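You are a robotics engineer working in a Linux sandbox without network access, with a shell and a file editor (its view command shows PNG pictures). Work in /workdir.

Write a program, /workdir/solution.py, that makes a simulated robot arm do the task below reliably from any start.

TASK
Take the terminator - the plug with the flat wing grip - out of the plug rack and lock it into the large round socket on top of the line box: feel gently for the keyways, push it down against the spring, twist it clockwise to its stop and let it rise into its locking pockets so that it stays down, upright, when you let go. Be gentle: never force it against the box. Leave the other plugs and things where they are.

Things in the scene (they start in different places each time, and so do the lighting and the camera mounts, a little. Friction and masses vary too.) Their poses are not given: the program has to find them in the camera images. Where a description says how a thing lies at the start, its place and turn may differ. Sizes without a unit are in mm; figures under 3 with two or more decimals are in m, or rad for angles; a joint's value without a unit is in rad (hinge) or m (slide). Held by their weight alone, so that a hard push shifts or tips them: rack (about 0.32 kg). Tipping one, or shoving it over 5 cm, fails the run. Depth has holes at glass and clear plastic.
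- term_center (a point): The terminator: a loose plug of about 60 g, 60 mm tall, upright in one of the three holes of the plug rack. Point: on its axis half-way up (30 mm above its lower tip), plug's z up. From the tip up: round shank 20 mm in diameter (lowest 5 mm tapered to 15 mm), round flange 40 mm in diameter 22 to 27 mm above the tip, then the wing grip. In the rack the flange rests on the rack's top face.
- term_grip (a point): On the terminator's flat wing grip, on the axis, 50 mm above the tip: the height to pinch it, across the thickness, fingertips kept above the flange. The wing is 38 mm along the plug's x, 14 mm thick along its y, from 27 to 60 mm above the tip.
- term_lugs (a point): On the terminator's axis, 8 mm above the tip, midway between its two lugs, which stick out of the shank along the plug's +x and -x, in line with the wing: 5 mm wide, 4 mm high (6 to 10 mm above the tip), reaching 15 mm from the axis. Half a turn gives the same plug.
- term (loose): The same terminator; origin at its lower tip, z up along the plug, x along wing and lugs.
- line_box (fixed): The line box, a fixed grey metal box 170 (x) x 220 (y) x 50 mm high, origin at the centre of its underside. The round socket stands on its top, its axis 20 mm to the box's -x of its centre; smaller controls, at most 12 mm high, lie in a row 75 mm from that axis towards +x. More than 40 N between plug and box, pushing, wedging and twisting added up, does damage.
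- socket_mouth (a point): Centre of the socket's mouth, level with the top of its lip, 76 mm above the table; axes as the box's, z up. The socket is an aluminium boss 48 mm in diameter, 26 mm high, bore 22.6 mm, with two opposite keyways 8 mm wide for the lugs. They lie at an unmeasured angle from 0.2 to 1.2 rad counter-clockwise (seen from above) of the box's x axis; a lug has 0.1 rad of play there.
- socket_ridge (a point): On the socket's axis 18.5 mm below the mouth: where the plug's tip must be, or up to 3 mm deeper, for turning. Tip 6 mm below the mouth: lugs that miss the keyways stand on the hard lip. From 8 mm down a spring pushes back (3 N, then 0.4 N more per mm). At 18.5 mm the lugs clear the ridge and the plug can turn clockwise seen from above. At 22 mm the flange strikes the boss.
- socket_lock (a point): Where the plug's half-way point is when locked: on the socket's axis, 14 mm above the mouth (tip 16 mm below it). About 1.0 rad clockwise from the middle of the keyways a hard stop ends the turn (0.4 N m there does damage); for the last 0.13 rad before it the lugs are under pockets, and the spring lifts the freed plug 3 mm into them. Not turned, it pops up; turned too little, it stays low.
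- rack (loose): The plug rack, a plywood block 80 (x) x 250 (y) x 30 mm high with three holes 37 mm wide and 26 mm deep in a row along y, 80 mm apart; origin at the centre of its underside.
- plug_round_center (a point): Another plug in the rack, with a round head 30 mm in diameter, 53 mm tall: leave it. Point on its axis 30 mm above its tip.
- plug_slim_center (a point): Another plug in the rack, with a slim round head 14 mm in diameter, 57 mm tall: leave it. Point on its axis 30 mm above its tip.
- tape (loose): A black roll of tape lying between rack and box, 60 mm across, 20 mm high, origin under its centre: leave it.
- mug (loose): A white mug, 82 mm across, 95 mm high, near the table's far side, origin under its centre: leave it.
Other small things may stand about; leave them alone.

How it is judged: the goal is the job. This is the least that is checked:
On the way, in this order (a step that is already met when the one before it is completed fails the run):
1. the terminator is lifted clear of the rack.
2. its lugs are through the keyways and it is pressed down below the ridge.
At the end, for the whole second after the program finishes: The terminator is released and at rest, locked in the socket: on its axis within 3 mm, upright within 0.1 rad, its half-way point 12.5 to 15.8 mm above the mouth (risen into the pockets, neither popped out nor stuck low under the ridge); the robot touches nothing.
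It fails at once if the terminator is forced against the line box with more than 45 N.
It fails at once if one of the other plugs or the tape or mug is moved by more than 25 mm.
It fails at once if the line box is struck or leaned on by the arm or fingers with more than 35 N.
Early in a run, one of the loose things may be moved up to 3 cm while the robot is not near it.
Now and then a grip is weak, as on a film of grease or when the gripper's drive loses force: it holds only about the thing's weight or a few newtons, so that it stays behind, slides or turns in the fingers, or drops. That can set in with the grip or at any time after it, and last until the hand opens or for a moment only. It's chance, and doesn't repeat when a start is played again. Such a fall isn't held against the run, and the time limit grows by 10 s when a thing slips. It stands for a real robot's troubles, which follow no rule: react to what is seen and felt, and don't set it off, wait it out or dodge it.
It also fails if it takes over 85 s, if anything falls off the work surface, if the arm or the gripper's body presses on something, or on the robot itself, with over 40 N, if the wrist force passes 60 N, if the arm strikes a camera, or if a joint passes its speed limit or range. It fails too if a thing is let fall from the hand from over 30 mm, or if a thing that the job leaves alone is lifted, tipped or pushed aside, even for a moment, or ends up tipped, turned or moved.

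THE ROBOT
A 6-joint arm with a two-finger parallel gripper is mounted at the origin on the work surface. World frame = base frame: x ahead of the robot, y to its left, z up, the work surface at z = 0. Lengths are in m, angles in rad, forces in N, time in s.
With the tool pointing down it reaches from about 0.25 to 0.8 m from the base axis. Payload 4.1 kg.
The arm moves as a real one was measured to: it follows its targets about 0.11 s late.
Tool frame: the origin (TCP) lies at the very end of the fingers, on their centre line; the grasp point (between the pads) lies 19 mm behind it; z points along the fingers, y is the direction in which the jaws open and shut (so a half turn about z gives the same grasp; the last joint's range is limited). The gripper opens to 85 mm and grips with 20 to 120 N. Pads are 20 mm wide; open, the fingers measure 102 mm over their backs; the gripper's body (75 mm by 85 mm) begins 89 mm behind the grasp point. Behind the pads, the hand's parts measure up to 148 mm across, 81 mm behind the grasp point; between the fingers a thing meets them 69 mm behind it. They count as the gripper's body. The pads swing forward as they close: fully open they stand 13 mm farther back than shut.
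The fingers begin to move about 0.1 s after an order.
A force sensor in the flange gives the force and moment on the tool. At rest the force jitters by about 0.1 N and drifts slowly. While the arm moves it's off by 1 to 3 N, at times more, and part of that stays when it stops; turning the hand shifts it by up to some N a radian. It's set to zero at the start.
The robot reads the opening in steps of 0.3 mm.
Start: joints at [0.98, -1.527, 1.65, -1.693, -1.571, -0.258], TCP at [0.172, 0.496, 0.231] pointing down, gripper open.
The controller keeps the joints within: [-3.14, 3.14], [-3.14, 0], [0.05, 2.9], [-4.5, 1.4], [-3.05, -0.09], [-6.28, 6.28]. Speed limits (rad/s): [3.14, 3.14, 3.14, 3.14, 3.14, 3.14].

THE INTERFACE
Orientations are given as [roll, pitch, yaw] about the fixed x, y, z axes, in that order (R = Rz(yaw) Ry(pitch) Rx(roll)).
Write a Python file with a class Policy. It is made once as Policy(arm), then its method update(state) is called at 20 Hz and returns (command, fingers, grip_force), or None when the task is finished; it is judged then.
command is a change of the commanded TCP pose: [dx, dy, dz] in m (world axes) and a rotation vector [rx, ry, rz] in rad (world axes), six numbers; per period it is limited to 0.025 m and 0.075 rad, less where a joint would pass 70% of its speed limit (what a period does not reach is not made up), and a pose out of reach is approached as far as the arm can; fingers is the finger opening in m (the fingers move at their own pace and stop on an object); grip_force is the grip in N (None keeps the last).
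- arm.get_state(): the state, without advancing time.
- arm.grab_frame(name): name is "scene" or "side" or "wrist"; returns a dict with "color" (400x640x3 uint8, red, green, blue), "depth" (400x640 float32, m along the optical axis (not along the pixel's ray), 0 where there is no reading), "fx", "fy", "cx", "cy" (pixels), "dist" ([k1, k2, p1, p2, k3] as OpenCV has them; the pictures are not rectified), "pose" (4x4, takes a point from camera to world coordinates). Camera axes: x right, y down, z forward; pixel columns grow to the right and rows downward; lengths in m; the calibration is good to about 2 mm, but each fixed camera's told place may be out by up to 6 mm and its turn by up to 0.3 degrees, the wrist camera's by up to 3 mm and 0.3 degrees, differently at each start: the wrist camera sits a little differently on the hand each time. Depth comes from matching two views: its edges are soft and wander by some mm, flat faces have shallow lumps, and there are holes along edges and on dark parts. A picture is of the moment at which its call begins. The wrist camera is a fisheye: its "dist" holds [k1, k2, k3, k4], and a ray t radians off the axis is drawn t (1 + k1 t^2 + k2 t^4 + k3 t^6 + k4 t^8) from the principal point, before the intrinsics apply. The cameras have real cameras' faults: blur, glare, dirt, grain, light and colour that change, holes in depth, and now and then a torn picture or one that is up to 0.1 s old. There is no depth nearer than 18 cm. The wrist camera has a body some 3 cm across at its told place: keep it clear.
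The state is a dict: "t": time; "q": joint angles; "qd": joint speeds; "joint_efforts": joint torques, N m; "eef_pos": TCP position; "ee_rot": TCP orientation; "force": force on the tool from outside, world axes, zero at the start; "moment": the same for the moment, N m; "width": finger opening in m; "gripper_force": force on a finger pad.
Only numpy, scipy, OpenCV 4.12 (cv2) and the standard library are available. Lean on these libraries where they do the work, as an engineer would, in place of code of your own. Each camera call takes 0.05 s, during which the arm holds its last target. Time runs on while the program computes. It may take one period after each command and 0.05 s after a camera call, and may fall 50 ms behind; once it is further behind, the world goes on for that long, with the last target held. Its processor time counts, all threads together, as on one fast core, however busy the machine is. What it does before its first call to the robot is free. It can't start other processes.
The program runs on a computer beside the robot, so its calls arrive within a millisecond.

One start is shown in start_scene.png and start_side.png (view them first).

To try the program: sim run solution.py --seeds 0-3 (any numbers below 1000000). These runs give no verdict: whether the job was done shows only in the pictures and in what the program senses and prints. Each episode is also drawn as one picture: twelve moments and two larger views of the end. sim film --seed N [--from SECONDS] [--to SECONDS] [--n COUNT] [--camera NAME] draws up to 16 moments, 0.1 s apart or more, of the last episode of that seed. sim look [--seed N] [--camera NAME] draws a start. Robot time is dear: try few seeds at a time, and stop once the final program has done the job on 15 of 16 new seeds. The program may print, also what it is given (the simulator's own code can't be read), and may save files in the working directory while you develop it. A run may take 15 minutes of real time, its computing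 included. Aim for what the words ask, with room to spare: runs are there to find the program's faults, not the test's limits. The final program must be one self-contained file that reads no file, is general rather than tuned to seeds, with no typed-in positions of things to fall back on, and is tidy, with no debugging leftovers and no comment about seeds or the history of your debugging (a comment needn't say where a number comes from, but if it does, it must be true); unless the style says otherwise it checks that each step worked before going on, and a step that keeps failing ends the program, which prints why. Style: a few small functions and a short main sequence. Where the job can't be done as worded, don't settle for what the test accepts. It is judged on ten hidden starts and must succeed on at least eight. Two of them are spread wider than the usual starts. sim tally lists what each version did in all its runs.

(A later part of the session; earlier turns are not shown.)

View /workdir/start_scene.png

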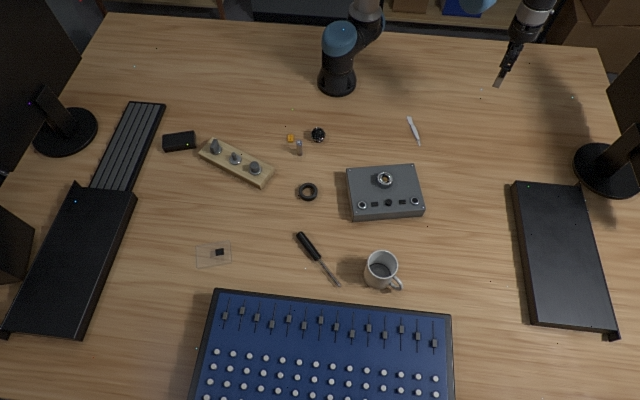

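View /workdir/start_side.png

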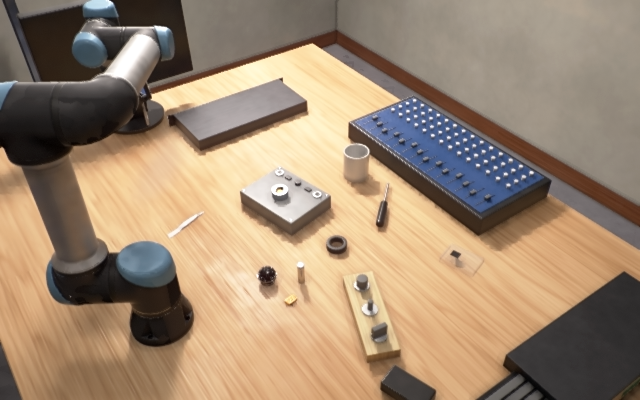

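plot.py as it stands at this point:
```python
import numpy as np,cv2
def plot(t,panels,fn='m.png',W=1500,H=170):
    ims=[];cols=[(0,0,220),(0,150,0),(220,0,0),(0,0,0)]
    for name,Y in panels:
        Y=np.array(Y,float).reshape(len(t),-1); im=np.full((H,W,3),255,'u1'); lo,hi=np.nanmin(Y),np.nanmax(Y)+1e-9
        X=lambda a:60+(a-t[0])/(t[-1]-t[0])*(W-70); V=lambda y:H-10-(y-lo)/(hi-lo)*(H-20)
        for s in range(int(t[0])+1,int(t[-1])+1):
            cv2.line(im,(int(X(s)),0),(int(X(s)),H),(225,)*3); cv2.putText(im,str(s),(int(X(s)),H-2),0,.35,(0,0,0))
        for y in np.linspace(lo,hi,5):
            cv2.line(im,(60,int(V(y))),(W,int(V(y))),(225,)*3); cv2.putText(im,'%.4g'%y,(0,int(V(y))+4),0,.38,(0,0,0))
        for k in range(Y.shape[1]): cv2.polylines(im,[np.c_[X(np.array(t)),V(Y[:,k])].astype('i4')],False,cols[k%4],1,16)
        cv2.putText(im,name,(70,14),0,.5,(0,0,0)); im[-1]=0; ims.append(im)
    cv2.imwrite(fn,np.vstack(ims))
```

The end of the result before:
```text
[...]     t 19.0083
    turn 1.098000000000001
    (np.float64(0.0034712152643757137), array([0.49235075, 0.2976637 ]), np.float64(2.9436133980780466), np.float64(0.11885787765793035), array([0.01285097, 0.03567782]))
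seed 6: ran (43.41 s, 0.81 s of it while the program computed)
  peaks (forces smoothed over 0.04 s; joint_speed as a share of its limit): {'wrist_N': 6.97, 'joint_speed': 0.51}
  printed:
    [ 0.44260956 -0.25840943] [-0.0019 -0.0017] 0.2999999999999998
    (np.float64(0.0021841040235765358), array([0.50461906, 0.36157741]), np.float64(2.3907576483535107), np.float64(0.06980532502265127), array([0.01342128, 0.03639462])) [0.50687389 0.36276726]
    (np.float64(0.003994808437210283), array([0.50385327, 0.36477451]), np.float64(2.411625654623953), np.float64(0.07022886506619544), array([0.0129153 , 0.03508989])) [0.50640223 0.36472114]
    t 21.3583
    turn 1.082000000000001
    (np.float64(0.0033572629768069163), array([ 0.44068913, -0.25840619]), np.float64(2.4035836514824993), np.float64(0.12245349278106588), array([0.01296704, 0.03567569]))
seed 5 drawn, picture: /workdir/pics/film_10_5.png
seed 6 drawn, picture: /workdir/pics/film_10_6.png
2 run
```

```bash
cd /workdir; cat > v2.py <<'E'
from plot import *
import pickle,glob
rows=[]
for k,fn in enumerate(sorted(glob.glob('d/s2_*'))):
    o=pickle.load(open(fn,'rb'));L=[l for l in o['log'] if l[0]['t']>13]
    t=[l[0]['t'] for l in L];g=lambda k:np.array([l[0][k] for l in L]);p=np.array([l[1] for l in L])
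    plot(t,[('z',np.clip(np.c_[g('eef_pos')[:,2],p[:,2]],.085,.11)),('yaw',p[:,3]-o['key']),('F',g('force')),('M',g('moment')),('err',np.clip(g('eef_pos')-p[:,:3],-.001,.001)),('w',np.clip(g('width'),0,.016)),('gf',g('gripper_force'))],f'p{k}.png',H=150)
    V={n:f for n,s,f in o['v']}
    c=[cv2.resize(V[n]['color'][180:380,220:420,::-1],None,fx=2,fy=2,interpolation=2) for n in('pre','grip','lift','over','touch','down','turned','open')]
    rows+=[np.hstack(c[:4]),np.hstack(c[4:])]
cv2.imwrite('m.png',np.vstack(rows))
E
python3 v2.py
```

View /workdir/m.png

View /workdir/p0.png

View /workdir/p1.png

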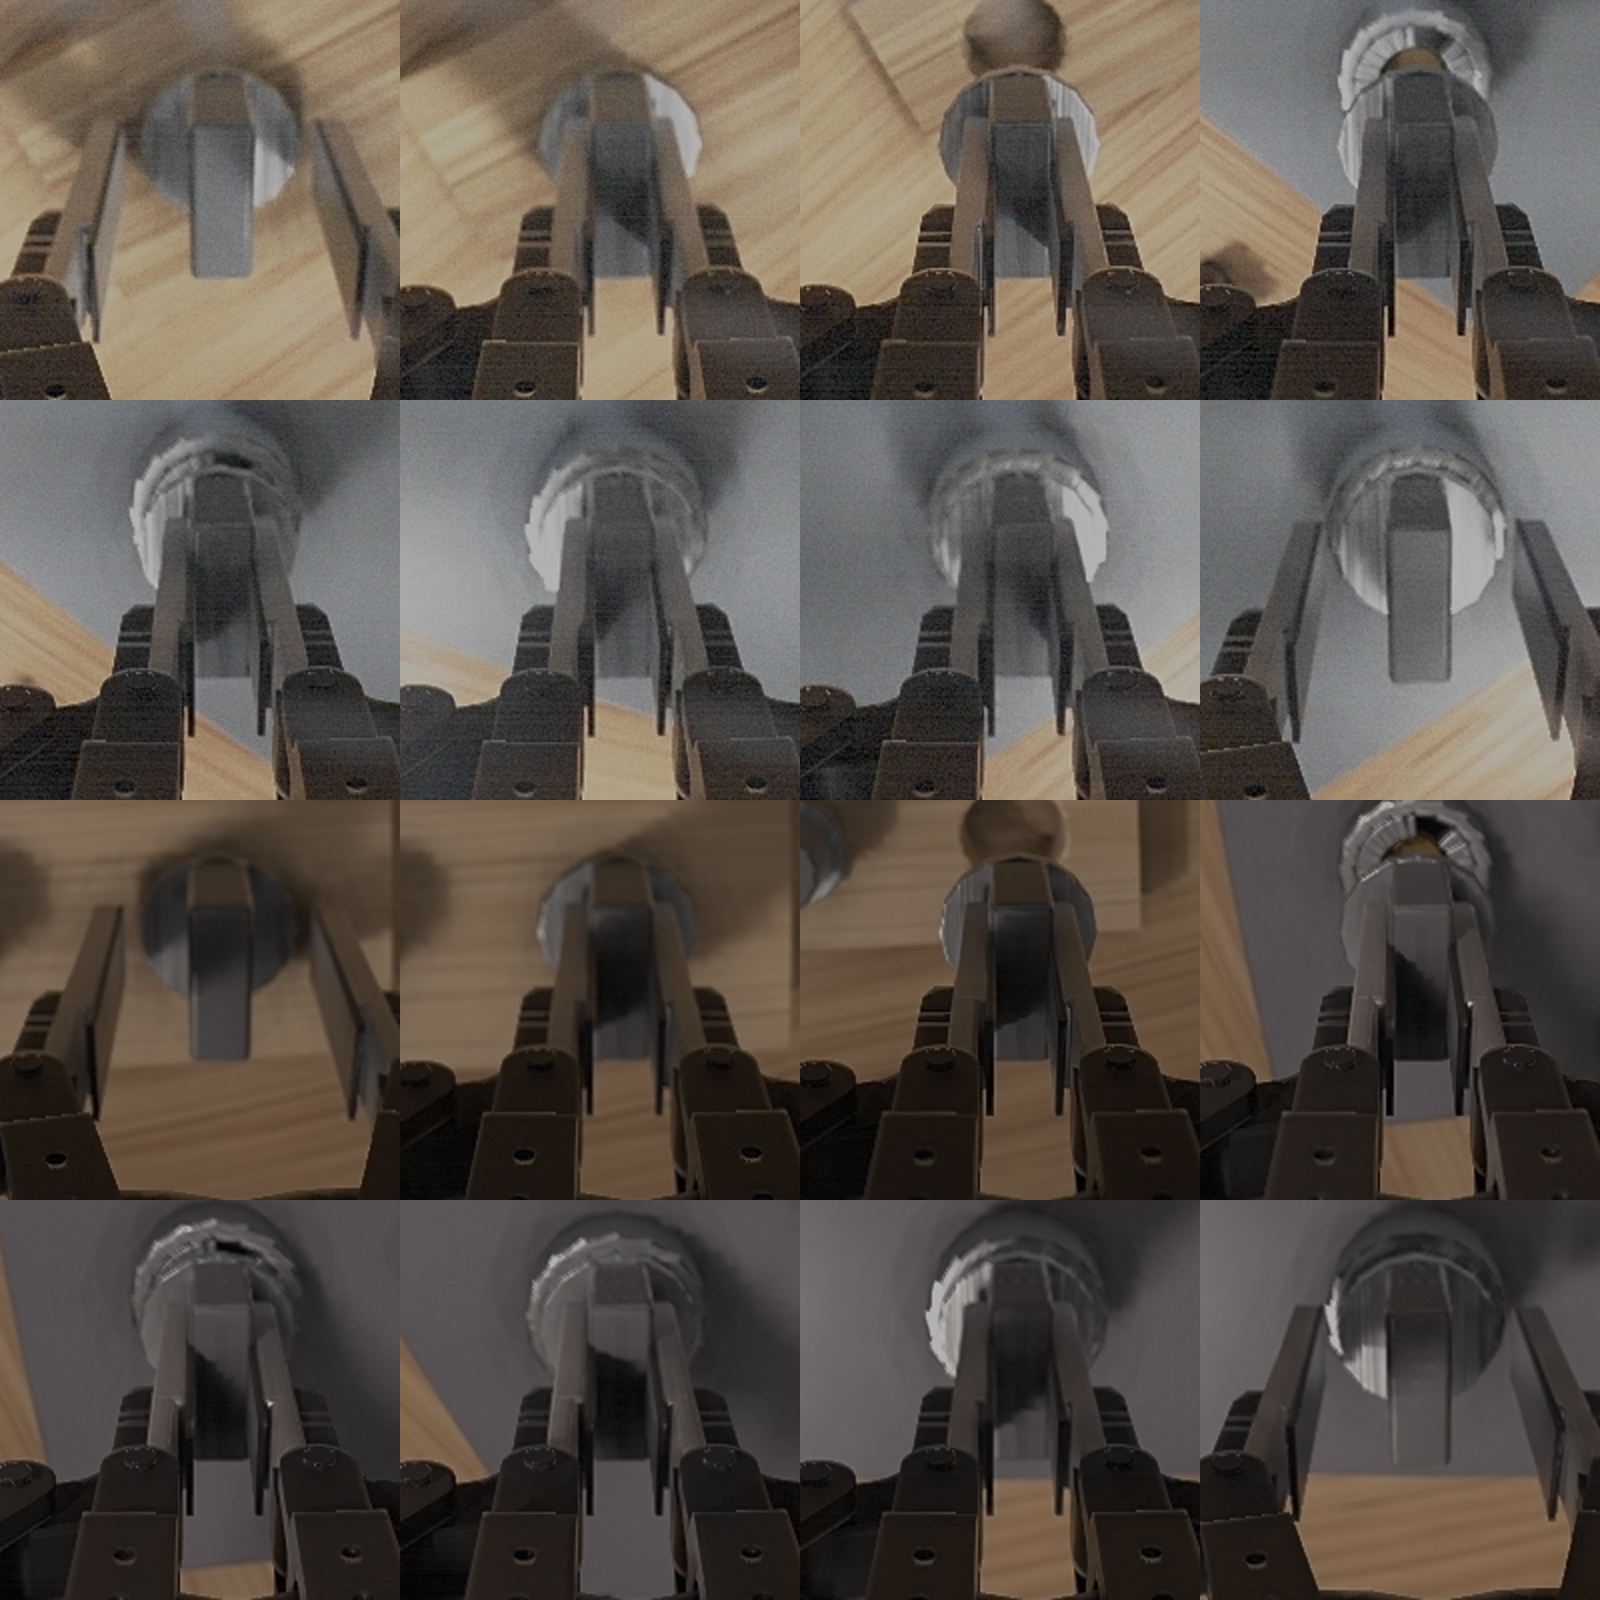

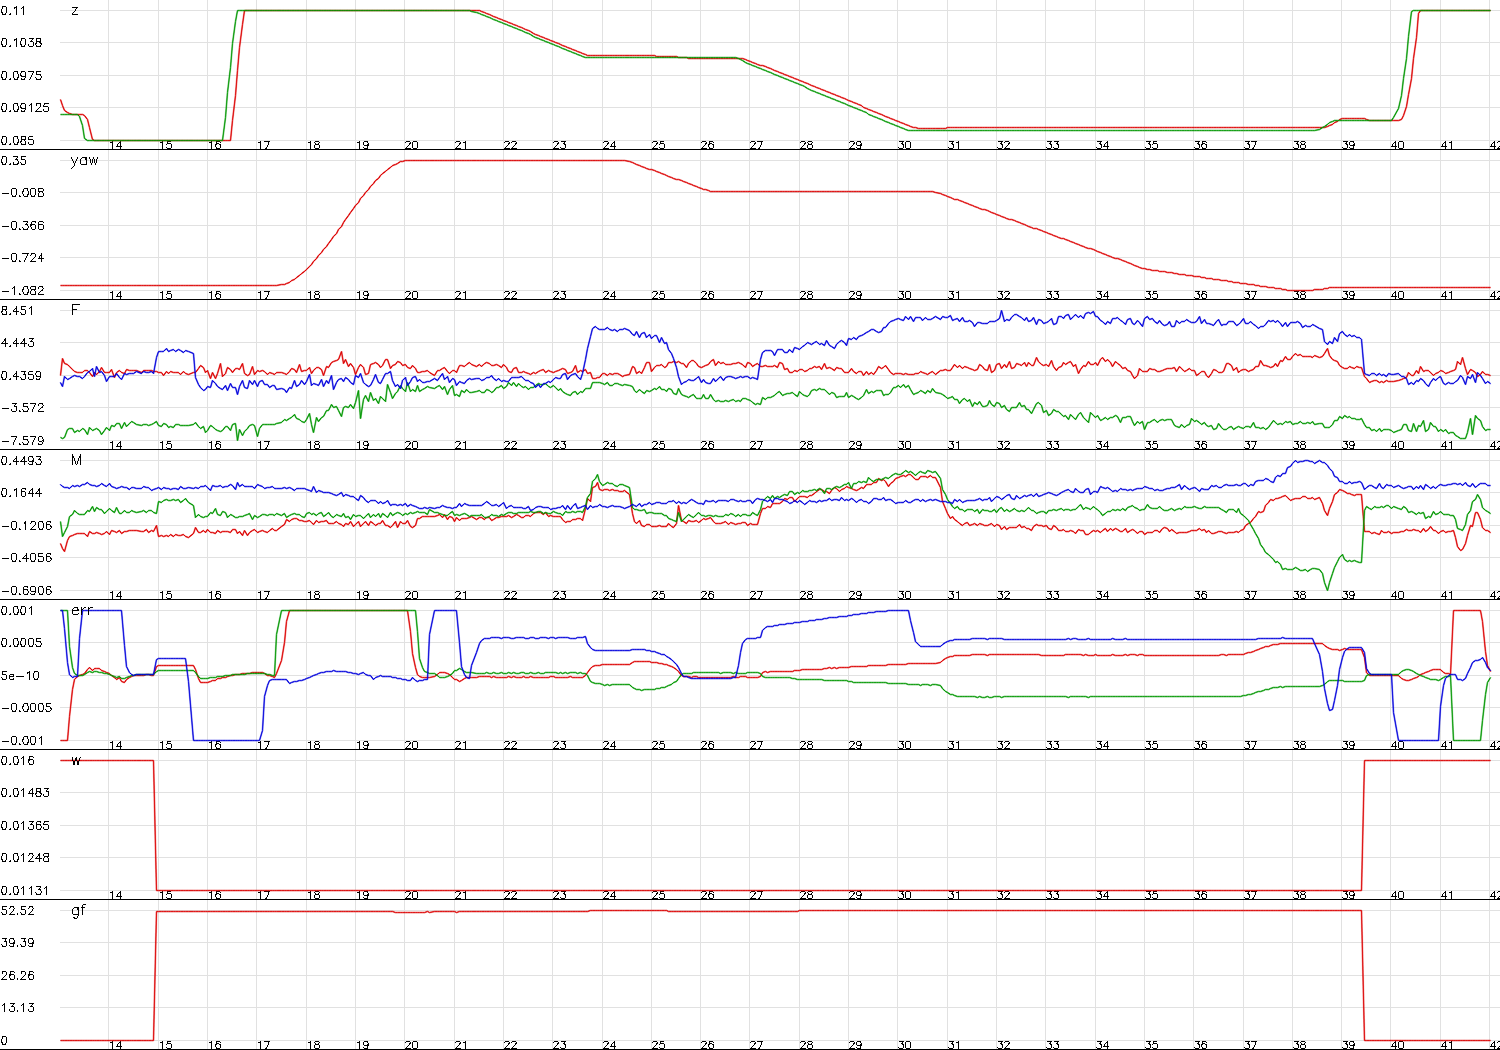

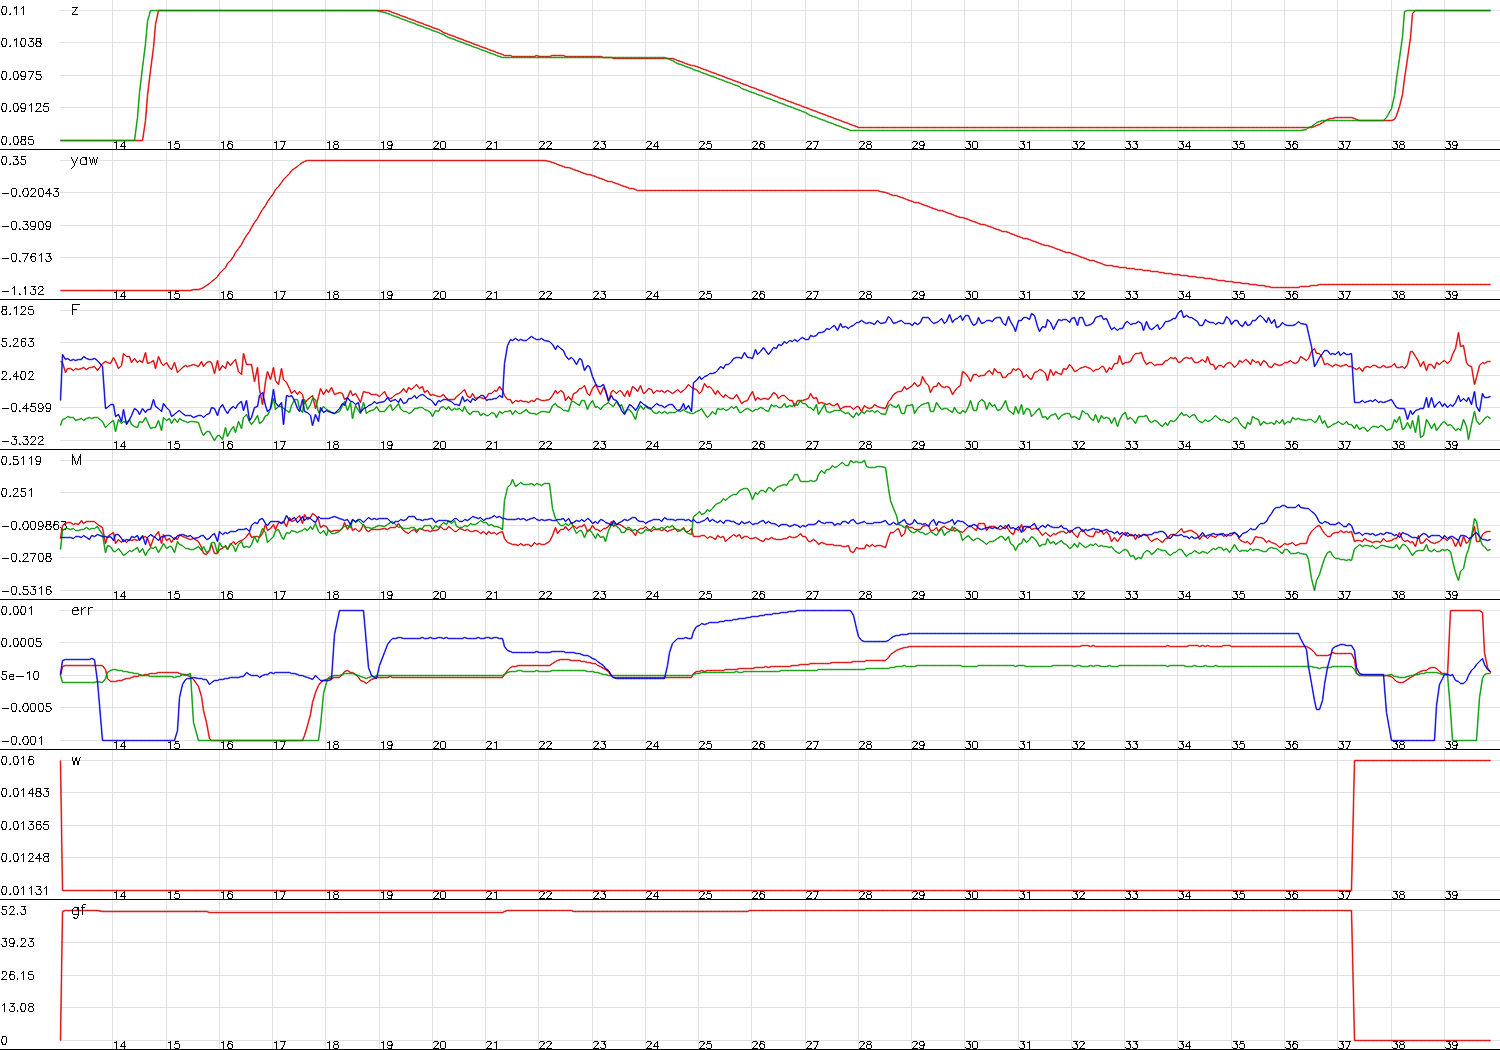

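```bash
cd /workdir; cat > solution.py <<'E'
"""Take the terminator from the plug rack and lock it into the line box's bayonet socket.

The fixed cameras find box and rack, the wrist camera measures socket and plug, and the force
sensor finds the lip, the keyways, the stop and the pockets. Motions are generators that yield
one command per period. Units: m, rad, N, s.
"""
from collections import namedtuple
from functools import lru_cache

import cv2
import numpy as np
from scipy.spatial.transform import Rotation

DT = 0.05
UP = np.array([0.0, 0.0, 1.0])

BOX_SIZE, BOX_TOP = (0.170, 0.220), 0.050
RACK_SIZE, RACK_TOP = (0.080, 0.250), 0.030
MOUTH = 0.076                                   # height of the socket's lip
LIP, SPRING, TURNING, POCKET = 0.006, 0.008, 0.020, 0.016   # depths of the tip below the mouth
STOP_ANGLE = 1.0                                # clockwise from the keyways
PLUG_HEIGHT, WING_SIZE = 0.060, (0.014, 0.038)
RACKED_TIP = RACK_TOP - 0.022                   # height of the tip of a plug in the rack
TIP_TO_TCP = 0.031                              # fingertips 4 mm above the flange

GRIP_FORCE, OPENING = 50.0, 0.045
TRAVEL_Z = 0.135                                # fingertips and held plug clear all that stands about
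STANDOFF = 0.042                                # TCP above a face that the wrist camera measures
ATTEMPTS = 5

Socket = namedtuple("Socket", "xy key")         # key: direction of the keyways
Plug = namedtuple("Plug", "top rot")            # centre of the wing's top face, orientation


class Setback(Exception):
    """A step did not work; the plug is looked for anew and taken again."""


class Failure(Exception):
    """The job cannot be carried on."""


# ---------------------------------------------------------------- geometry

def down(yaw):
    """Orientation of the hand pointing down."""
    return Rotation.from_euler("xyz", [np.pi, 0.0, yaw])


def yaw_of(rot):
    x = rot.apply([1.0, 0.0, 0.0])
    return np.arctan2(x[1], x[0])


def nearest_half_turn(angle, reference):
    return reference + (angle - reference + np.pi / 2) % np.pi - np.pi / 2


def grid(half, cell):
    line = np.arange(-round(half / cell), round(half / cell) + 1) * cell
    return np.meshgrid(line, line, indexing="ij")


def within(points, xy, radius):
    return points[np.linalg.norm(points[:, :2] - xy, axis=1) < radius]


# ---------------------------------------------------------------- vision

def camera_matrix(fx, fy, cx, cy):
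    return np.array([[fx, 0, cx], [0, fy, cy], [0, 0, 1]])


@lru_cache(maxsize=None)
def pixel_rays(shape, intrinsics, dist):
    pixels = np.indices(shape, float)[::-1].reshape(2, -1).T.reshape(-1, 1, 2).copy()
    undistort = cv2.fisheye.undistortPoints if len(dist) == 4 else cv2.undistortPoints
    rays = undistort(pixels, camera_matrix(*intrinsics), np.array(dist)).reshape(-1, 2)
    return np.c_[rays, np.ones(len(rays))]


def intrinsics_of(frame):
    return tuple(frame[k] for k in ("fx", "fy", "cx", "cy"))


def point_cloud(frame):
    rays = pixel_rays(frame["depth"].shape, intrinsics_of(frame), tuple(frame["dist"]))
    depth = frame["depth"].ravel()
    points = rays[depth > 0] * depth[depth > 0, None]
    return points @ frame["pose"][:3, :3].T + frame["pose"][:3, 3]


def levelled(points):
    """The points within the arm's working area, with the table's plane brought to z = 0."""
    points = points[(points[:, 0] > 0.1) & (points[:, 0] < 0.95) & (np.abs(points[:, 1]) < 0.6)]
    basis = np.c_[points[:, :2], np.ones(len(points))]
    plane = np.array([0.0, 0.0, np.median(points[:, 2])])
    for tolerance in (0.015, 0.008, 0.005):
        table = np.abs(points[:, 2] - basis @ plane) < tolerance
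        plane = np.linalg.lstsq(basis[table], points[table, 2], rcond=None)[0]
    return points - np.outer(basis @ plane, UP)


def height_map(points, cell):
    """Highest point of each cell (NaN where there is none), and the place of cell (0, 0)."""
    origin = points[:, :2].min(axis=0)
    index = np.round((points[:, :2] - origin) / cell).astype(int)
    heights = np.full(index.max(axis=0) + 1, np.nan)
    np.fmax.at(heights, tuple(index.T), points[:, 2])
    return heights, origin


def find_block(points, size, top):
    """Centre and yaw of a free-standing block with this footprint and height, or None."""
    cell = 0.005
    heights, origin = height_map(points, cell)
    raised = np.float32(heights > top - 0.012)
    fits = np.float32(np.select([heights < top - 0.012, heights < top + 0.013, heights < top + 0.045,
                                 np.isfinite(heights)], [-1.0, 1.0, 0.3, -1.0]))
    x, y = grid(np.hypot(*size) / 2 + 0.03, cell)
    best_score, best = 0.4, None
    for yaw in np.arange(-np.pi / 2, np.pi / 2, np.pi / 45):
        outside = np.maximum(np.abs(x * np.cos(yaw) + y * np.sin(yaw)) - size[0] / 2,
                             np.abs(y * np.cos(yaw) - x * np.sin(yaw)) - size[1] / 2)
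        face, border = np.float32(outside < 0), np.float32((outside > 0.004) & (outside < 0.025))
        score = (cv2.filter2D(fits, -1, face / face.sum())
                 - 1.5 * cv2.filter2D(raised, -1, border / border.sum()))
        _, peak, _, (j, i) = cv2.minMaxLoc(score)
        if peak > best_score:
            best_score, best = peak, (origin + cell * np.array([i, j]), yaw)
    return best


def plan_view(frame, xy, z, half, cell):
    """The wrist picture resampled onto a level square at height z; rows along x, columns along y."""
    x, y = grid(half, cell)
    world = np.stack([x + xy[0], y + xy[1], np.full_like(x, z)], axis=-1).reshape(1, -1, 3)
    local = (world - frame["pose"][:3, 3]) @ frame["pose"][:3, :3]
    pixels, _ = cv2.fisheye.projectPoints(local, np.zeros(3), np.zeros(3),
                                          camera_matrix(*intrinsics_of(frame)), frame["dist"])
    return cv2.remap(frame["color"], np.float32(pixels.reshape(*x.shape, 2)), None, cv2.INTER_LINEAR)


def match_mouth(frame, xy, half, cell, angles):
    """Best (score, centre, keyway angle) of a drawing of the bright lip with its dark bore and keyways."""
    blue = np.float32(plan_view(frame, xy, MOUTH, half, cell)[..., 2])   # the brass plunger is dark in blue
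    x, y = grid(0.021, cell)
    radius, bearing = np.hypot(x, y), np.arctan2(y, x)
    matches = []
    for angle in angles:
        past_keyway = (np.abs(nearest_half_turn(bearing - angle, 0.0)) - 0.3) * radius
        in_metal = np.minimum(radius - 0.0113, np.maximum(past_keyway, radius - 0.0188))
        drawing = np.clip(in_metal / 0.001 + 0.5, 0, 1) + 0.35 * (radius < 0.009)
        score = cv2.matchTemplate(blue, np.float32(drawing), cv2.TM_CCOEFF_NORMED,
                                  mask=np.float32(radius < 0.021))
        _, peak, _, (j, i) = cv2.minMaxLoc(np.nan_to_num(score, posinf=0.0))
        matches.append((peak, xy + cell * (np.array([i, j]) - (len(score) - 1) / 2), angle))
    return max(matches, key=lambda match: match[0])


def find_mouth(frame, xy):
    """Centre of the socket's mouth near xy and the angle of its keyways, or None."""
    _, xy, key = match_mouth(frame, xy, 0.045, 0.0005, np.arange(0.0, np.pi, 0.2))
    score, xy, key = match_mouth(frame, xy, 0.024, 0.0002, key + np.arange(-0.14, 0.15, 0.02))
    points = within(point_cloud(frame), xy, 0.022)
    lip = points[np.linalg.norm(points[:, :2] - xy, axis=1) > 0.014]
    if score < 0.55 or len(lip) < 200:
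        return None
    return np.r_[xy, np.median(lip[:, 2])], key


def fit_wing(points):
    """(misfit of the size, Plug) for the top face of these points, taken to be the wing's."""
    face = points[points[:, 2] > np.percentile(points[:, 2], 70) - 0.004]
    for _ in range(3):
        centre = face.mean(axis=0)
        spread, axes = np.linalg.eigh(np.cov(face.T))
        face = points[np.abs((points - centre) @ axes[:, 0]) < 0.0025]
    along = axes[:, 2]
    yaw, pitch = np.arctan2(along[1], along[0]), -np.arcsin(along[2])
    rot = Rotation.from_euler("xyz", [0.0, pitch if abs(pitch) > 0.07 else 0.0, yaw])
    return np.abs(np.sqrt(12 * spread[1:]) - WING_SIZE).sum(), Plug(centre, rot)


def find_upright_plug(points, xy, radius, top):
    """The terminator standing within radius of xy with its top at about this height, or None."""
    points = within(points, xy, radius + 0.025)
    points = points[np.abs(points[:, 2] - top) < 0.018]
    if len(points) < 300:
        return None
    cell = 0.002
    heights, origin = height_map(points, cell)
    count, labels = cv2.connectedComponents(np.uint8(np.isfinite(heights)))
    label = labels[tuple(np.round((points[:, :2] - origin) / cell).astype(int).T)]
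    fits = [fit_wing(points[label == k]) for k in range(1, count) if np.sum(label == k) > 300]
    misfit, plug = min(fits, key=lambda fit: fit[0], default=(np.inf, None))
    return plug if misfit < 0.010 else None


# ---------------------------------------------------------------- the arm

class Robot:
    """Keeps the commanded pose and the sensor's zero, and offers basic motions."""

    def __init__(self, arm):
        self.arm = arm
        self.state = arm.get_state()
        self.pos, self.rot = self.actual_pose()
        self.fingers = OPENING
        self.holding = False
        self.wrenches = [np.zeros(6)]
        self.zero = np.zeros(6)
        self.camera_error = np.zeros(3)         # in the tool frame
        pose = arm.grab_frame("wrist")["pose"]
        self.camera_offset = self.rot.inv().apply(pose[:3, 3] - self.pos)

    def actual_pose(self):
        return np.array(self.state["eef_pos"]), Rotation.from_euler("xyz", self.state["ee_rot"])

    @property
    def z(self):
        return self.state["eef_pos"][2]

    @property
    def yaw(self):
        return self.state["ee_rot"][2]

    def wrench(self, samples=2):
        """Force and moment since the last tare, averaged over the latest samples."""
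        return np.mean(self.wrenches[-samples:], axis=0) - self.zero

    def picture(self, camera):
        """The median of three frames, which removes a torn one and some grain."""
        frames = [self.arm.grab_frame(camera) for _ in range(3)]
        frame = dict(frames[-1], pose=np.array(frames[-1]["pose"]))
        for key in ("color", "depth"):
            a, b, c = (f[key] for f in frames)
            frame[key] = np.maximum(np.minimum(a, b), np.minimum(np.maximum(a, b), c))
        if camera == "wrist":
            frame["pose"][:3, 3] -= self.rot.apply(self.camera_error)
        return frame

    def step(self, shift=(0.0, 0.0, 0.0), turn=(0.0, 0.0, 0.0)):
        self.pos = self.pos + shift
        self.rot = Rotation.from_rotvec(turn) * self.rot
        yield np.r_[shift, turn], self.fingers, GRIP_FORCE
        self.wrenches.append(np.r_[self.state["force"], self.state["moment"]])
        if self.holding and self.state["width"] < 0.005:
            self.holding = False
            raise Setback("the plug slipped out of the fingers")

    def wait(self, seconds):
        for _ in range(round(seconds / DT)):
            yield from self.step()

    def tare(self):
        yield from self.wait(0.25)
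        self.zero = np.mean(self.wrenches[-5:], axis=0)

    def glide(self, pos, rot, speed=0.3, max_force=25.0):
        """Straight, smooth motion at this mean speed; backs off if it meets something."""
        shift, turn = pos - self.pos, (rot * self.rot.inv()).as_rotvec()
        length = np.linalg.norm(shift)
        seconds = max(length / speed, np.linalg.norm(turn) / 0.9, np.sqrt(length / 0.3), 0.2)
        u = np.linspace(0.0, 1.0, int(seconds / DT) + 2)
        start, trail = self.wrench()[:3], []
        for part in np.diff(3 * u ** 2 - 2 * u ** 3):
            yield from self.step(part * shift, part * turn)
            trail.append(part)
            if np.linalg.norm(self.wrench(1)[:3] - start) > max_force:
                for back in trail[:-7:-1]:
                    yield from self.step(-back * shift, -back * turn)
                raise Setback("the hand met something on its way")

    def move(self, pos, rot, **limits):
        """Glide through free space, come to rest and check the arrival."""
        for _ in range(3):
            yield from self.glide(pos, rot, **limits)
            yield from self.wait(0.35)
            actual_pos, actual_rot = self.actual_pose()
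            if np.linalg.norm(actual_pos - pos) < 0.001 and (actual_rot * rot.inv()).magnitude() < 0.01:
                return
            self.pos, self.rot = actual_pos, actual_rot
        raise Failure(f"the arm cannot reach {np.round(pos, 3)}")

    def rise(self, z, speed=0.15):
        if self.pos[2] < z - 0.001:
            yield from self.glide(np.r_[self.pos[:2], z], self.rot, speed)

    def look(self, xy, z, yaw):
        """A wrist picture taken with the camera above xy and the TCP at height z."""
        yield from self.move(np.r_[xy - down(yaw).apply(self.camera_offset)[:2], z], down(yaw))
        return self.picture("wrist")

    def close(self):
        self.fingers = 0.0
        for _ in range(30):
            yield from self.step()
            if self.state["gripper_force"] > GRIP_FORCE / 2:
                break
        yield from self.wait(0.15)

    def open(self):
        self.holding, self.fingers = False, OPENING
        for _ in range(30):
            yield from self.step()
            if self.state["width"] > OPENING - 0.003:
                return
        raise Failure("the fingers do not open")

    def give_way(self, dead_band):
        """One period's sideways shift that eases a sideways force beyond the dead band."""
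        force = self.wrench()[:3] * (1, 1, 0)
        size = np.linalg.norm(force)
        return force / max(size, 1e-6) * np.clip(0.0004 * (size - dead_band), 0.0, 0.003) * DT

    def lower_to_touch(self, z, speed):
        """Descend until the held plug stands on something (True) or the TCP is at height z (False)."""
        pressed = 0
        while self.pos[2] > z and pressed < 10:
            force = self.wrench(1)[2]
            pressed = pressed + 1 if force > 2.5 else 0
            rate = 0.00025 * (force - 5.0) if pressed else -speed
            yield from self.step(self.give_way(2.0) + rate * DT * UP)
        return pressed > 0


# ---------------------------------------------------------------- steps of the job

def survey(robot):
    """Rough place of the socket, and centre and yaw of the rack, from a fixed camera."""
    for camera in ("scene", "side", "scene"):
        points = levelled(point_cloud(robot.picture(camera)))
        box, rack = find_block(points, BOX_SIZE, BOX_TOP), find_block(points, RACK_SIZE, RACK_TOP)
        if box and rack:
            middle = within(points, box[0], 0.055)
            boss = middle[middle[:, 2] > np.median(middle[:, 2]) + 0.014]
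            if len(boss) > 20:
                return boss[:, :2].mean(axis=0), rack
    raise Failure("line box and rack were not found in the fixed cameras' pictures")


def measure_socket(robot, xy):
    """See the socket from two sides: the mean is its place, the difference the camera's error."""
    views = []
    for yaw in (np.pi / 2, -np.pi / 2):
        for nudge in (0.0, 0.015, -0.015):
            frame = yield from robot.look(xy + nudge, MOUTH + STANDOFF, yaw)
            mouth = find_mouth(frame, xy)
            if mouth:
                break
        else:
            raise Failure("the socket's mouth was not recognised")
        views.append(mouth)
        xy = mouth[0][:2]
        if len(views) == 1:
            yield from robot.glide(np.r_[xy - robot.camera_offset[:2], MOUTH + STANDOFF], down(0.0))
    centre = (views[0][0] + views[1][0]) / 2
    robot.camera_error = robot.rot.inv().apply(np.r_[views[1][0][:2] - centre[:2], centre[2] - MOUTH])
    key = nearest_half_turn(views[0][1], 0.6)
    return Socket(centre[:2], (key + nearest_half_turn(views[1][1], key)) / 2)


def look_closely(robot, xy, top, yaw):
    """The plug standing near xy, measured from straight above, or None."""
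    frame = yield from robot.look(xy, top + STANDOFF, yaw)
    return find_upright_plug(point_cloud(frame), xy, 0.03, top)


def look_in_rack(robot, rack, socket):
    centre, yaw = rack
    top = RACKED_TIP + PLUG_HEIGHT
    frame = yield from robot.look(centre + down(yaw).apply([0.02, 0, 0])[:2], TRAVEL_Z, yaw)
    plug = find_upright_plug(point_cloud(frame), centre, 0.13, top)
    if not plug:
        return None
    return (yield from look_closely(robot, plug.top[:2], top, nearest_half_turn(yaw_of(plug.rot), socket.key)))


def look_in_socket(robot, socket):
    return (yield from look_closely(robot, socket.xy, MOUTH - POCKET + PLUG_HEIGHT + 0.004, robot.yaw))


def tip_depth(plug):
    return MOUTH + PLUG_HEIGHT - plug.top[2]


def in_socket(plug, socket):
    return np.linalg.norm(plug.top[:2] - socket.xy) < 0.02 and tip_depth(plug) < 0.025


def is_locked(plug, socket):
    turned = nearest_half_turn(socket.key - yaw_of(plug.rot), STOP_ANGLE)
    return (np.linalg.norm(plug.top[:2] - socket.xy) < 0.004 and abs(turned - STOP_ANGLE) < 0.2
            and POCKET - 0.003 < tip_depth(plug) < POCKET + 0.0015)


def grasp(robot, plug):
    """Pinch the wing across its thickness."""
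    axis = plug.rot.apply(UP)
    rot = min((plug.rot * down(half) for half in (0.0, np.pi)), key=lambda r: (r * robot.rot.inv()).magnitude())
    yield from robot.move(plug.top + 0.012 * axis, rot)
    yield from robot.move(plug.top - (PLUG_HEIGHT - TIP_TO_TCP) * axis, rot, speed=0.04, max_force=8.0)
    yield from robot.tare()
    yield from robot.close()
    if not 0.008 < robot.state["width"] < 0.018:
        yield from robot.open()
        raise Setback("the fingers did not close on the wing")
    robot.holding = True


def carry(robot, xy, yaw):
    yield from robot.rise(TRAVEL_Z, speed=0.08)
    yield from robot.move(np.r_[xy, TRAVEL_Z], down(yaw), speed=0.2)
    yield from robot.tare()


def feel_keyways(robot, socket):
    """Stand the lugs on the lip and turn until they drop in. Returns the TCP's height at depth 0."""
    expected = MOUTH - LIP + TIP_TO_TCP
    touched = yield from robot.lower_to_touch(expected + 0.009, 0.008)
    if not touched and not (yield from robot.lower_to_touch(expected - 0.006, 0.004)):
        raise Setback("the lip was not felt")
    level = robot.z + LIP
    while robot.wrench(3)[2] > 1.5:
        if robot.yaw < socket.key - 0.25:
            raise Setback("the keyways were not felt")
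        yield from robot.step(robot.give_way(3.0), -0.2 * DT * UP)
    middle = np.clip(socket.key, robot.yaw - 0.25, robot.yaw - 0.08)
    yield from robot.glide(robot.pos, down(middle))
    return level


def press(robot, level):
    """Push the plug down against the spring until its lugs are below the ridge."""
    while level - robot.z < TURNING - 0.0003:
        if robot.wrench()[2] > 13.0:
            raise Setback("the plug is blocked on its way down")
        speed = 0.006 if level - robot.z < TURNING - 0.002 else 0.002
        yield from robot.step(robot.give_way(3.0) - speed * DT * UP)
    yield from robot.wait(0.2)
    if robot.wrench(4)[2] < 4.0:
        raise Setback("the spring is not felt")


def twist(robot, socket):
    """Turn clockwise until the stop is felt, then take the load off it."""
    history = [(robot.yaw + 0.05, robot.wrench(4)[5])]

    def torque(samples):
        # The sensor's zero shifts as the hand turns, so compare with a moment ago.
        earlier = [moment for yaw, moment in history if yaw > robot.yaw + 0.045]
        return robot.wrench(samples)[5] - np.mean(earlier[-10:] or [history[0][1]])

    while True:
        turned = socket.key - robot.yaw
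        if turned > STOP_ANGLE + 0.2:
            raise Setback("the stop was not felt")
        yield from robot.step(robot.give_way(6.0), -(0.35 if 0.22 < turned < 0.78 else 0.12) * DT * UP)
        history.append((robot.yaw, robot.wrench(1)[5]))
        if torque(2) > 0.07:
            yield from robot.wait(0.2)
            if torque(3) > 0.07:
                break
    turned = socket.key - robot.yaw
    yield from robot.glide(robot.pos, down(robot.yaw + 0.06))
    if turned < STOP_ANGLE - 0.15:
        raise Setback(f"the turn was blocked after {turned:.2f} rad")


def ease_off(robot):
    """Rise with the plug until nothing pushes on it any more, so that it cannot jump when let go."""
    limit = robot.pos[2] + 0.02
    while robot.wrench(3)[2] > 1.5 and robot.pos[2] < limit:
        yield from robot.step(robot.give_way(6.0) + 0.004 * DT * UP)


def put_back(robot, plug):
    """Stand the held plug where it was taken from."""
    yield from carry(robot, plug.top[:2], nearest_half_turn(yaw_of(plug.rot), robot.yaw))
    yield from robot.lower_to_touch(RACKED_TIP + TIP_TO_TCP - 0.005, 0.012)


def install(robot, plug, socket, home):
    """One try at taking the plug, wherever it stands, and locking it. Ends with the plug unloaded."""
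    yield from grasp(robot, plug)
    if in_socket(plug, socket) and tip_depth(plug) > POCKET - 0.003:
        level = robot.z + tip_depth(plug)
    else:
        try:
            yield from carry(robot, socket.xy, socket.key + 0.38)
            level = yield from feel_keyways(robot, socket)
        except Setback:
            if robot.holding:
                yield from put_back(robot, home)
            raise
    try:
        yield from press(robot, level)
        yield from twist(robot, socket)
    finally:
        pass


def job(robot):
    rough_xy, rack = survey(robot)
    socket = yield from measure_socket(robot, rough_xy)
    home = plug = yield from look_in_rack(robot, rack, socket)
    for _ in range(ATTEMPTS):
        if not plug:
            raise Failure("the terminator was not found")
        try:
            yield from install(robot, plug, socket, home)
        except Setback as setback:
            print(f"{robot.state['t']:.1f} s: {setback}")
        if robot.holding:
            yield from ease_off(robot)
        yield from robot.open()
        at_socket = np.linalg.norm(robot.pos[:2] - socket.xy) < 0.03
        yield from robot.rise(TRAVEL_Z + 0.015 * at_socket)
        plug = (yield from look_in_socket(robot, socket)) if at_socket else None
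        if plug and is_locked(plug, socket):
            print("The terminator is locked in the socket.")
            return
        plug = plug or (yield from look_in_rack(robot, rack, socket))
    raise Failure(f"the terminator is not locked after {ATTEMPTS} tries")


class Policy:
    def __init__(self, arm):
        self.robot = Robot(arm)
        self.commands = job(self.robot)

    def update(self, state):
        self.robot.state = state
        try:
            return next(self.commands, None)
        except (Failure, Setback) as reason:
            print(f"Giving up: {reason}.")
            return None
E
cat > dbg_tail.py <<'E'

# ---- development logging
import pickle, time, inspect
LOG=[];PICS=[];EV=[];_R=[]
def _wrap(name):
    f=globals()[name]
    if inspect.isgeneratorfunction(f):
        def g(*a,**k):
            EV.append((_R[0].state['t'],name)); r=yield from f(*a,**k)
            extra=''
            if isinstance(r,Plug): r2='top %s ypr %s'%(np.round(r.top*1e3,1),np.round(r.rot.as_euler('xyz'),2))
            else: r2=r
            R=_R[0]
            if name in('measure_socket','look_closely','feel_keyways','twist','ease_off','press','look_for_fallen','stand_up'):
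                print('  %.1f %s -> %s | z %.1f yaw %.2f F %s'%(R.state['t'],name,r2,R.z*1e3,R.yaw,np.round(R.wrench(3)[:3],1)))
            if name=='measure_socket': EV.append((0,r._asdict()))
            return r
        globals()[name]=g
for _n in('measure_socket','look_closely','grasp','carry','feel_keyways','press','twist','ease_off','put_back','look_for_fallen','stand_up'):
    if _n in globals(): _wrap(_n)
_pic=Robot.picture
def _p(self,c):
    f=_pic(self,c); PICS.append((c,self.state['t'],f)); return f
Robot.picture=_p
_P=Policy
class Policy(_P):
    def __init__(s,arm):
        super().__init__(arm); _R.append(s.robot); s.saved=False
    def update(s,st):
        r=super().update(st); R=s.robot
        LOG.append((st,R.pos.copy(),R.holding,R.zero))
        if r is None or (st['t']>83 and not s.saved):
            s.saved=True
            H=[l for l in LOG if l[2]]
            n='%d'%(time.time()*1000%1e9)
            if H: print('  held: gf %.1f..%.1f width %.1f..%.1f maxF %.1f'%(min(l[0]['gripper_force'] for l in H),max(l[0]['gripper_force'] for l in H),1e3*min(l[0]['width'] for l in H),1e3*max(l[0]['width'] for l in H),max(np.linalg.norm(l[0]['force']-l[3][:3]) for l in H)),'log',n)
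            else: print('log',n)
            pickle.dump(dict(log=LOG,pics=PICS,ev=EV),open(f'/workdir/d/r_{n}.pk','wb'))
        return r
E
cat solution.py dbg_tail.py > dbg.py; sim run dbg.py --seeds 10-15
```

```text
seed 10: ran (37.67 s, 0.72 s of it while the program computed)
  peaks (forces smoothed over 0.04 s; joint_speed as a share of its limit): {'wrist_N': 6.97, 'joint_speed': 0.48}
  printed:
      8.1 measure_socket -> Socket(xy=array([ 0.5005461 , -0.24533866]), key=np.float64(0.6800000000000002)) | z 118.0 yaw -1.57 F [ 2.6 -0.6 -0. ]
      11.1 look_closely -> top [673.  215.8  68. ] ypr [0.   0.   3.11] | z 110.0 yaw -0.03 F [0.5 0.9 0.7]
      24.0 feel_keyways -> 0.115445431727579 | z 109.1 yaw 0.73 F [0.3 0.4 0.8]
      27.0 press -> None | z 95.5 yaw 0.68 F [-0.5  1.1  7.7]
      33.2 twist -> None | z 95.6 yaw -0.36 F [1.9 0.8 7.9]
      34.5 ease_off -> None | z 100.2 yaw -0.34 F [ 3.6 -0.8  1.5]
      36.2 look_closely -> top [ 500.4 -245.1  120.6] ypr [0.   0.   2.79] | z 166.0 yaw -0.34 F [2.7 0.6 1.4]
    The terminator is locked in the socket.
      held: gf 2.7..56.9 width 10.3..13.9 maxF 9.3 log 224543247
seed 11: ran (40.65 s, 0.75 s of it while the program computed)
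  peaks (forces smoothed over 0.04 s; joint_speed as a share of its limit): {'wrist_N': 7.82, 'joint_speed': 0.51}
  printed:
      8.2 measure_socket -> Socket(xy=array([ 0.44283822, -0.29208344]), key=np.float64(0.5800000000000001)) | z 118.0 yaw -1.57 F [-0.1  2.7  0.7]
      11.9 look_closely -> top [499.4 222.4  67.9] ypr [ 0.    0.   -2.89] | z 110.0 yaw 0.23 F [-1.4  1.1  0.8]
      27.1 feel_keyways -> 0.10708893215385007 | z 100.7 yaw 0.63 F [-0.9  0.   0.6]
      29.9 press -> None | z 87.2 yaw 0.58 F [-2.3  0.9  8.4]
      36.1 twist -> None | z 87.3 yaw -0.46 F [0.1 3.  7.5]
      37.5 ease_off -> None | z 91.8 yaw -0.44 F [1.  2.  0.3]
      39.2 look_closely -> top [ 443.  -292.1  120.4] ypr [0.   0.   2.69] | z 166.0 yaw -0.44 F [-0.9  1.6  0.7]
    The terminator is locked in the socket.
      held: gf 51.6..52.4 width 11.3..11.3 maxF 9.1 log 224545335
seed 12: ran (46.47 s, 0.72 s of it while the program computed)
  peaks (forces smoothed over 0.04 s; joint_speed as a share of its limit): {'wrist_N': 6.75, 'joint_speed': 0.58}
  printed:
      6.8 measure_socket -> Socket(xy=array([0.58998122, 0.28991594]), key=np.float64(0.9299999999999999)) | z 118.0 yaw -1.57 F [1.5 0.6 0.7]
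      11.0 look_closely -> top [ 483.3 -220.9   68. ] ypr [0.   0.   2.65] | z 110.0 yaw -0.51 F [-0.2  0.3  0.2]
    14.8 s: the plug slipped out of the fingers
      17.7 look_closely -> top [ 483.2 -220.7   68.1] ypr [0.   0.   2.65] | z 110.0 yaw -0.50 F [ 0.8 -1.4 -0.2]
      32.8 feel_keyways -> 0.1072886600860729 | z 100.8 yaw 0.97 F [-0.5  0.5  0.3]
      35.8 press -> None | z 87.4 yaw 0.93 F [-0.9  0.5  8.5]
      42.0 twist -> None | z 87.5 yaw -0.11 F [0.9 3.1 7.9]
      43.3 ease_off -> None | z 92.0 yaw -0.08 F [1.6 2.8 0.9]
      45.0 look_closely -> top [590.4 290.2 120.7] ypr [0.   0.   3.08] | z 166.0 yaw -0.08 F [1.2 1.8 0.1]
    The terminator is locked in the socket.
      held: gf 0.0..52.3 width 11.3..13.9 maxF 9.5 log 224569203
seed 13: ran (36.68 s, 0.73 s of it while the program computed)
  peaks (forces smoothed over 0.04 s; joint_speed as a share of its limit): {'wrist_N': 9.81, 'joint_speed': 0.69}
  printed:
      6.6 measure_socket -> Socket(xy=array([0.44984645, 0.25591556]), key=np.float64(0.94)) | z 118.0 yaw -1.57 F [6.  0.2 0.3]
      10.0 look_closely -> top [ 485.2 -122.9   68.1] ypr [0.   0.   2.69] | z 110.0 yaw -0.48 F [4.7 2.3 0.9]
      22.9 feel_keyways -> 0.1131862800059323 | z 106.8 yaw 0.99 F [-0.6  1.1  0.3]
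      25.9 press -> None | z 93.2 yaw 0.94 F [-2.1  0.9  8. ]
      32.1 twist -> None | z 93.3 yaw -0.11 F [ 0.7 -1.5  8.3]
      33.5 ease_off -> None | z 98.0 yaw -0.09 F [ 2.9  0.2 -0.7]
      35.2 look_closely -> top [450.5 255.9 120.8] ypr [0.   0.   3.05] | z 166.0 yaw -0.09 F [ 1.9  2.9 -0.4]
    The terminator is locked in the socket.
      held: gf 2.5..57.1 width 10.5..13.9 maxF 9.2 log 224542585
seed 14: ran (38.85 s, 0.75 s of it while the program computed)
  peaks (forces smoothed over 0.04 s; joint_speed as a share of its limit): {'wrist_N': 7.08, 'joint_speed': 0.59}
  printed:
      7.1 measure_socket -> Socket(xy=array([0.55074752, 0.13515648]), key=np.float64(0.8600000000000003)) | z 118.0 yaw -1.57 F [-0.6  0.5 -0.5]
      11.2 look_closely -> top [ 518.6 -189.4   67.9] ypr [ 0.    0.   -2.51] | z 110.0 yaw 0.65 F [-0.4  1.3 -0.5]
      25.3 feel_keyways -> 0.10711652366305771 | z 100.7 yaw 0.91 F [-0.5  0.5 -0.8]
      28.2 press -> None | z 87.2 yaw 0.86 F [-2.1  0.2  6.9]
      34.4 twist -> None | z 87.3 yaw -0.17 F [-0.5  0.8  7.1]
      35.7 ease_off -> None | z 91.8 yaw -0.15 F [ 1.8  0.6 -0.2]
      37.4 look_closely -> top [551.3 135.1 120.7] ypr [0. 0. 3.] | z 166.0 yaw -0.15 F [0.1 0.7 0.2]
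    The terminator is locked in the socket.
      held: gf 51.6..52.4 width 11.3..11.3 maxF 8.2 log 224594192
seed 15: ran (39.79 s, 0.74 s of it while the program computed)
  peaks (forces smoothed over 0.04 s; joint_speed as a share of its limit): {'wrist_N': 8.01, 'joint_speed': 0.51}
  printed:
      7.9 measure_socket -> Socket(xy=array([ 0.41667452, -0.1954379 ]), key=np.float64(0.5800000000000001)) | z 118.0 yaw -1.57 F [-1.8 -3.9  0.8]
      11.4 look_closely -> top [532.5 283.9  67.9] ypr [ 0.    0.   -3.01] | z 110.0 yaw 0.13 F [ 0.8 -2.8  1.2]
      26.3 feel_keyways -> 0.1072049350254437 | z 100.9 yaw 0.63 F [ 0.4 -1.   0.2]
      29.2 press -> None | z 87.2 yaw 0.58 F [-0.9 -0.9  7.4]
      35.3 twist -> None | z 87.3 yaw -0.44 F [ 0.7 -2.2  7.4]
      36.6 ease_off -> None | z 91.9 yaw -0.42 F [ 1.9 -3.7  0.9]
      38.3 look_closely -> top [ 416.3 -195.2  120.5] ypr [0.   0.   2.72] | z 166.0 yaw -0.42 F [ 1.4 -3.7  0.6]
    The terminator is locked in the socket.
      held: gf 51.8..52.6 width 11.3..11.3 maxF 9.4 log 224595490
seed 10 drawn, picture: /workdir/pics/film_16_10.png
seed 11 drawn, picture: /workdir/pics/film_16_11.png
seed 12 drawn, picture: /workdir/pics/film_16_12.png
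seed 13 drawn, picture: /workdir/pics/film_16_13.png
seed 14 drawn, picture: /workdir/pics/film_16_14.png
seed 15 drawn, picture: /workdir/pics/film_16_15.png
6 run
```

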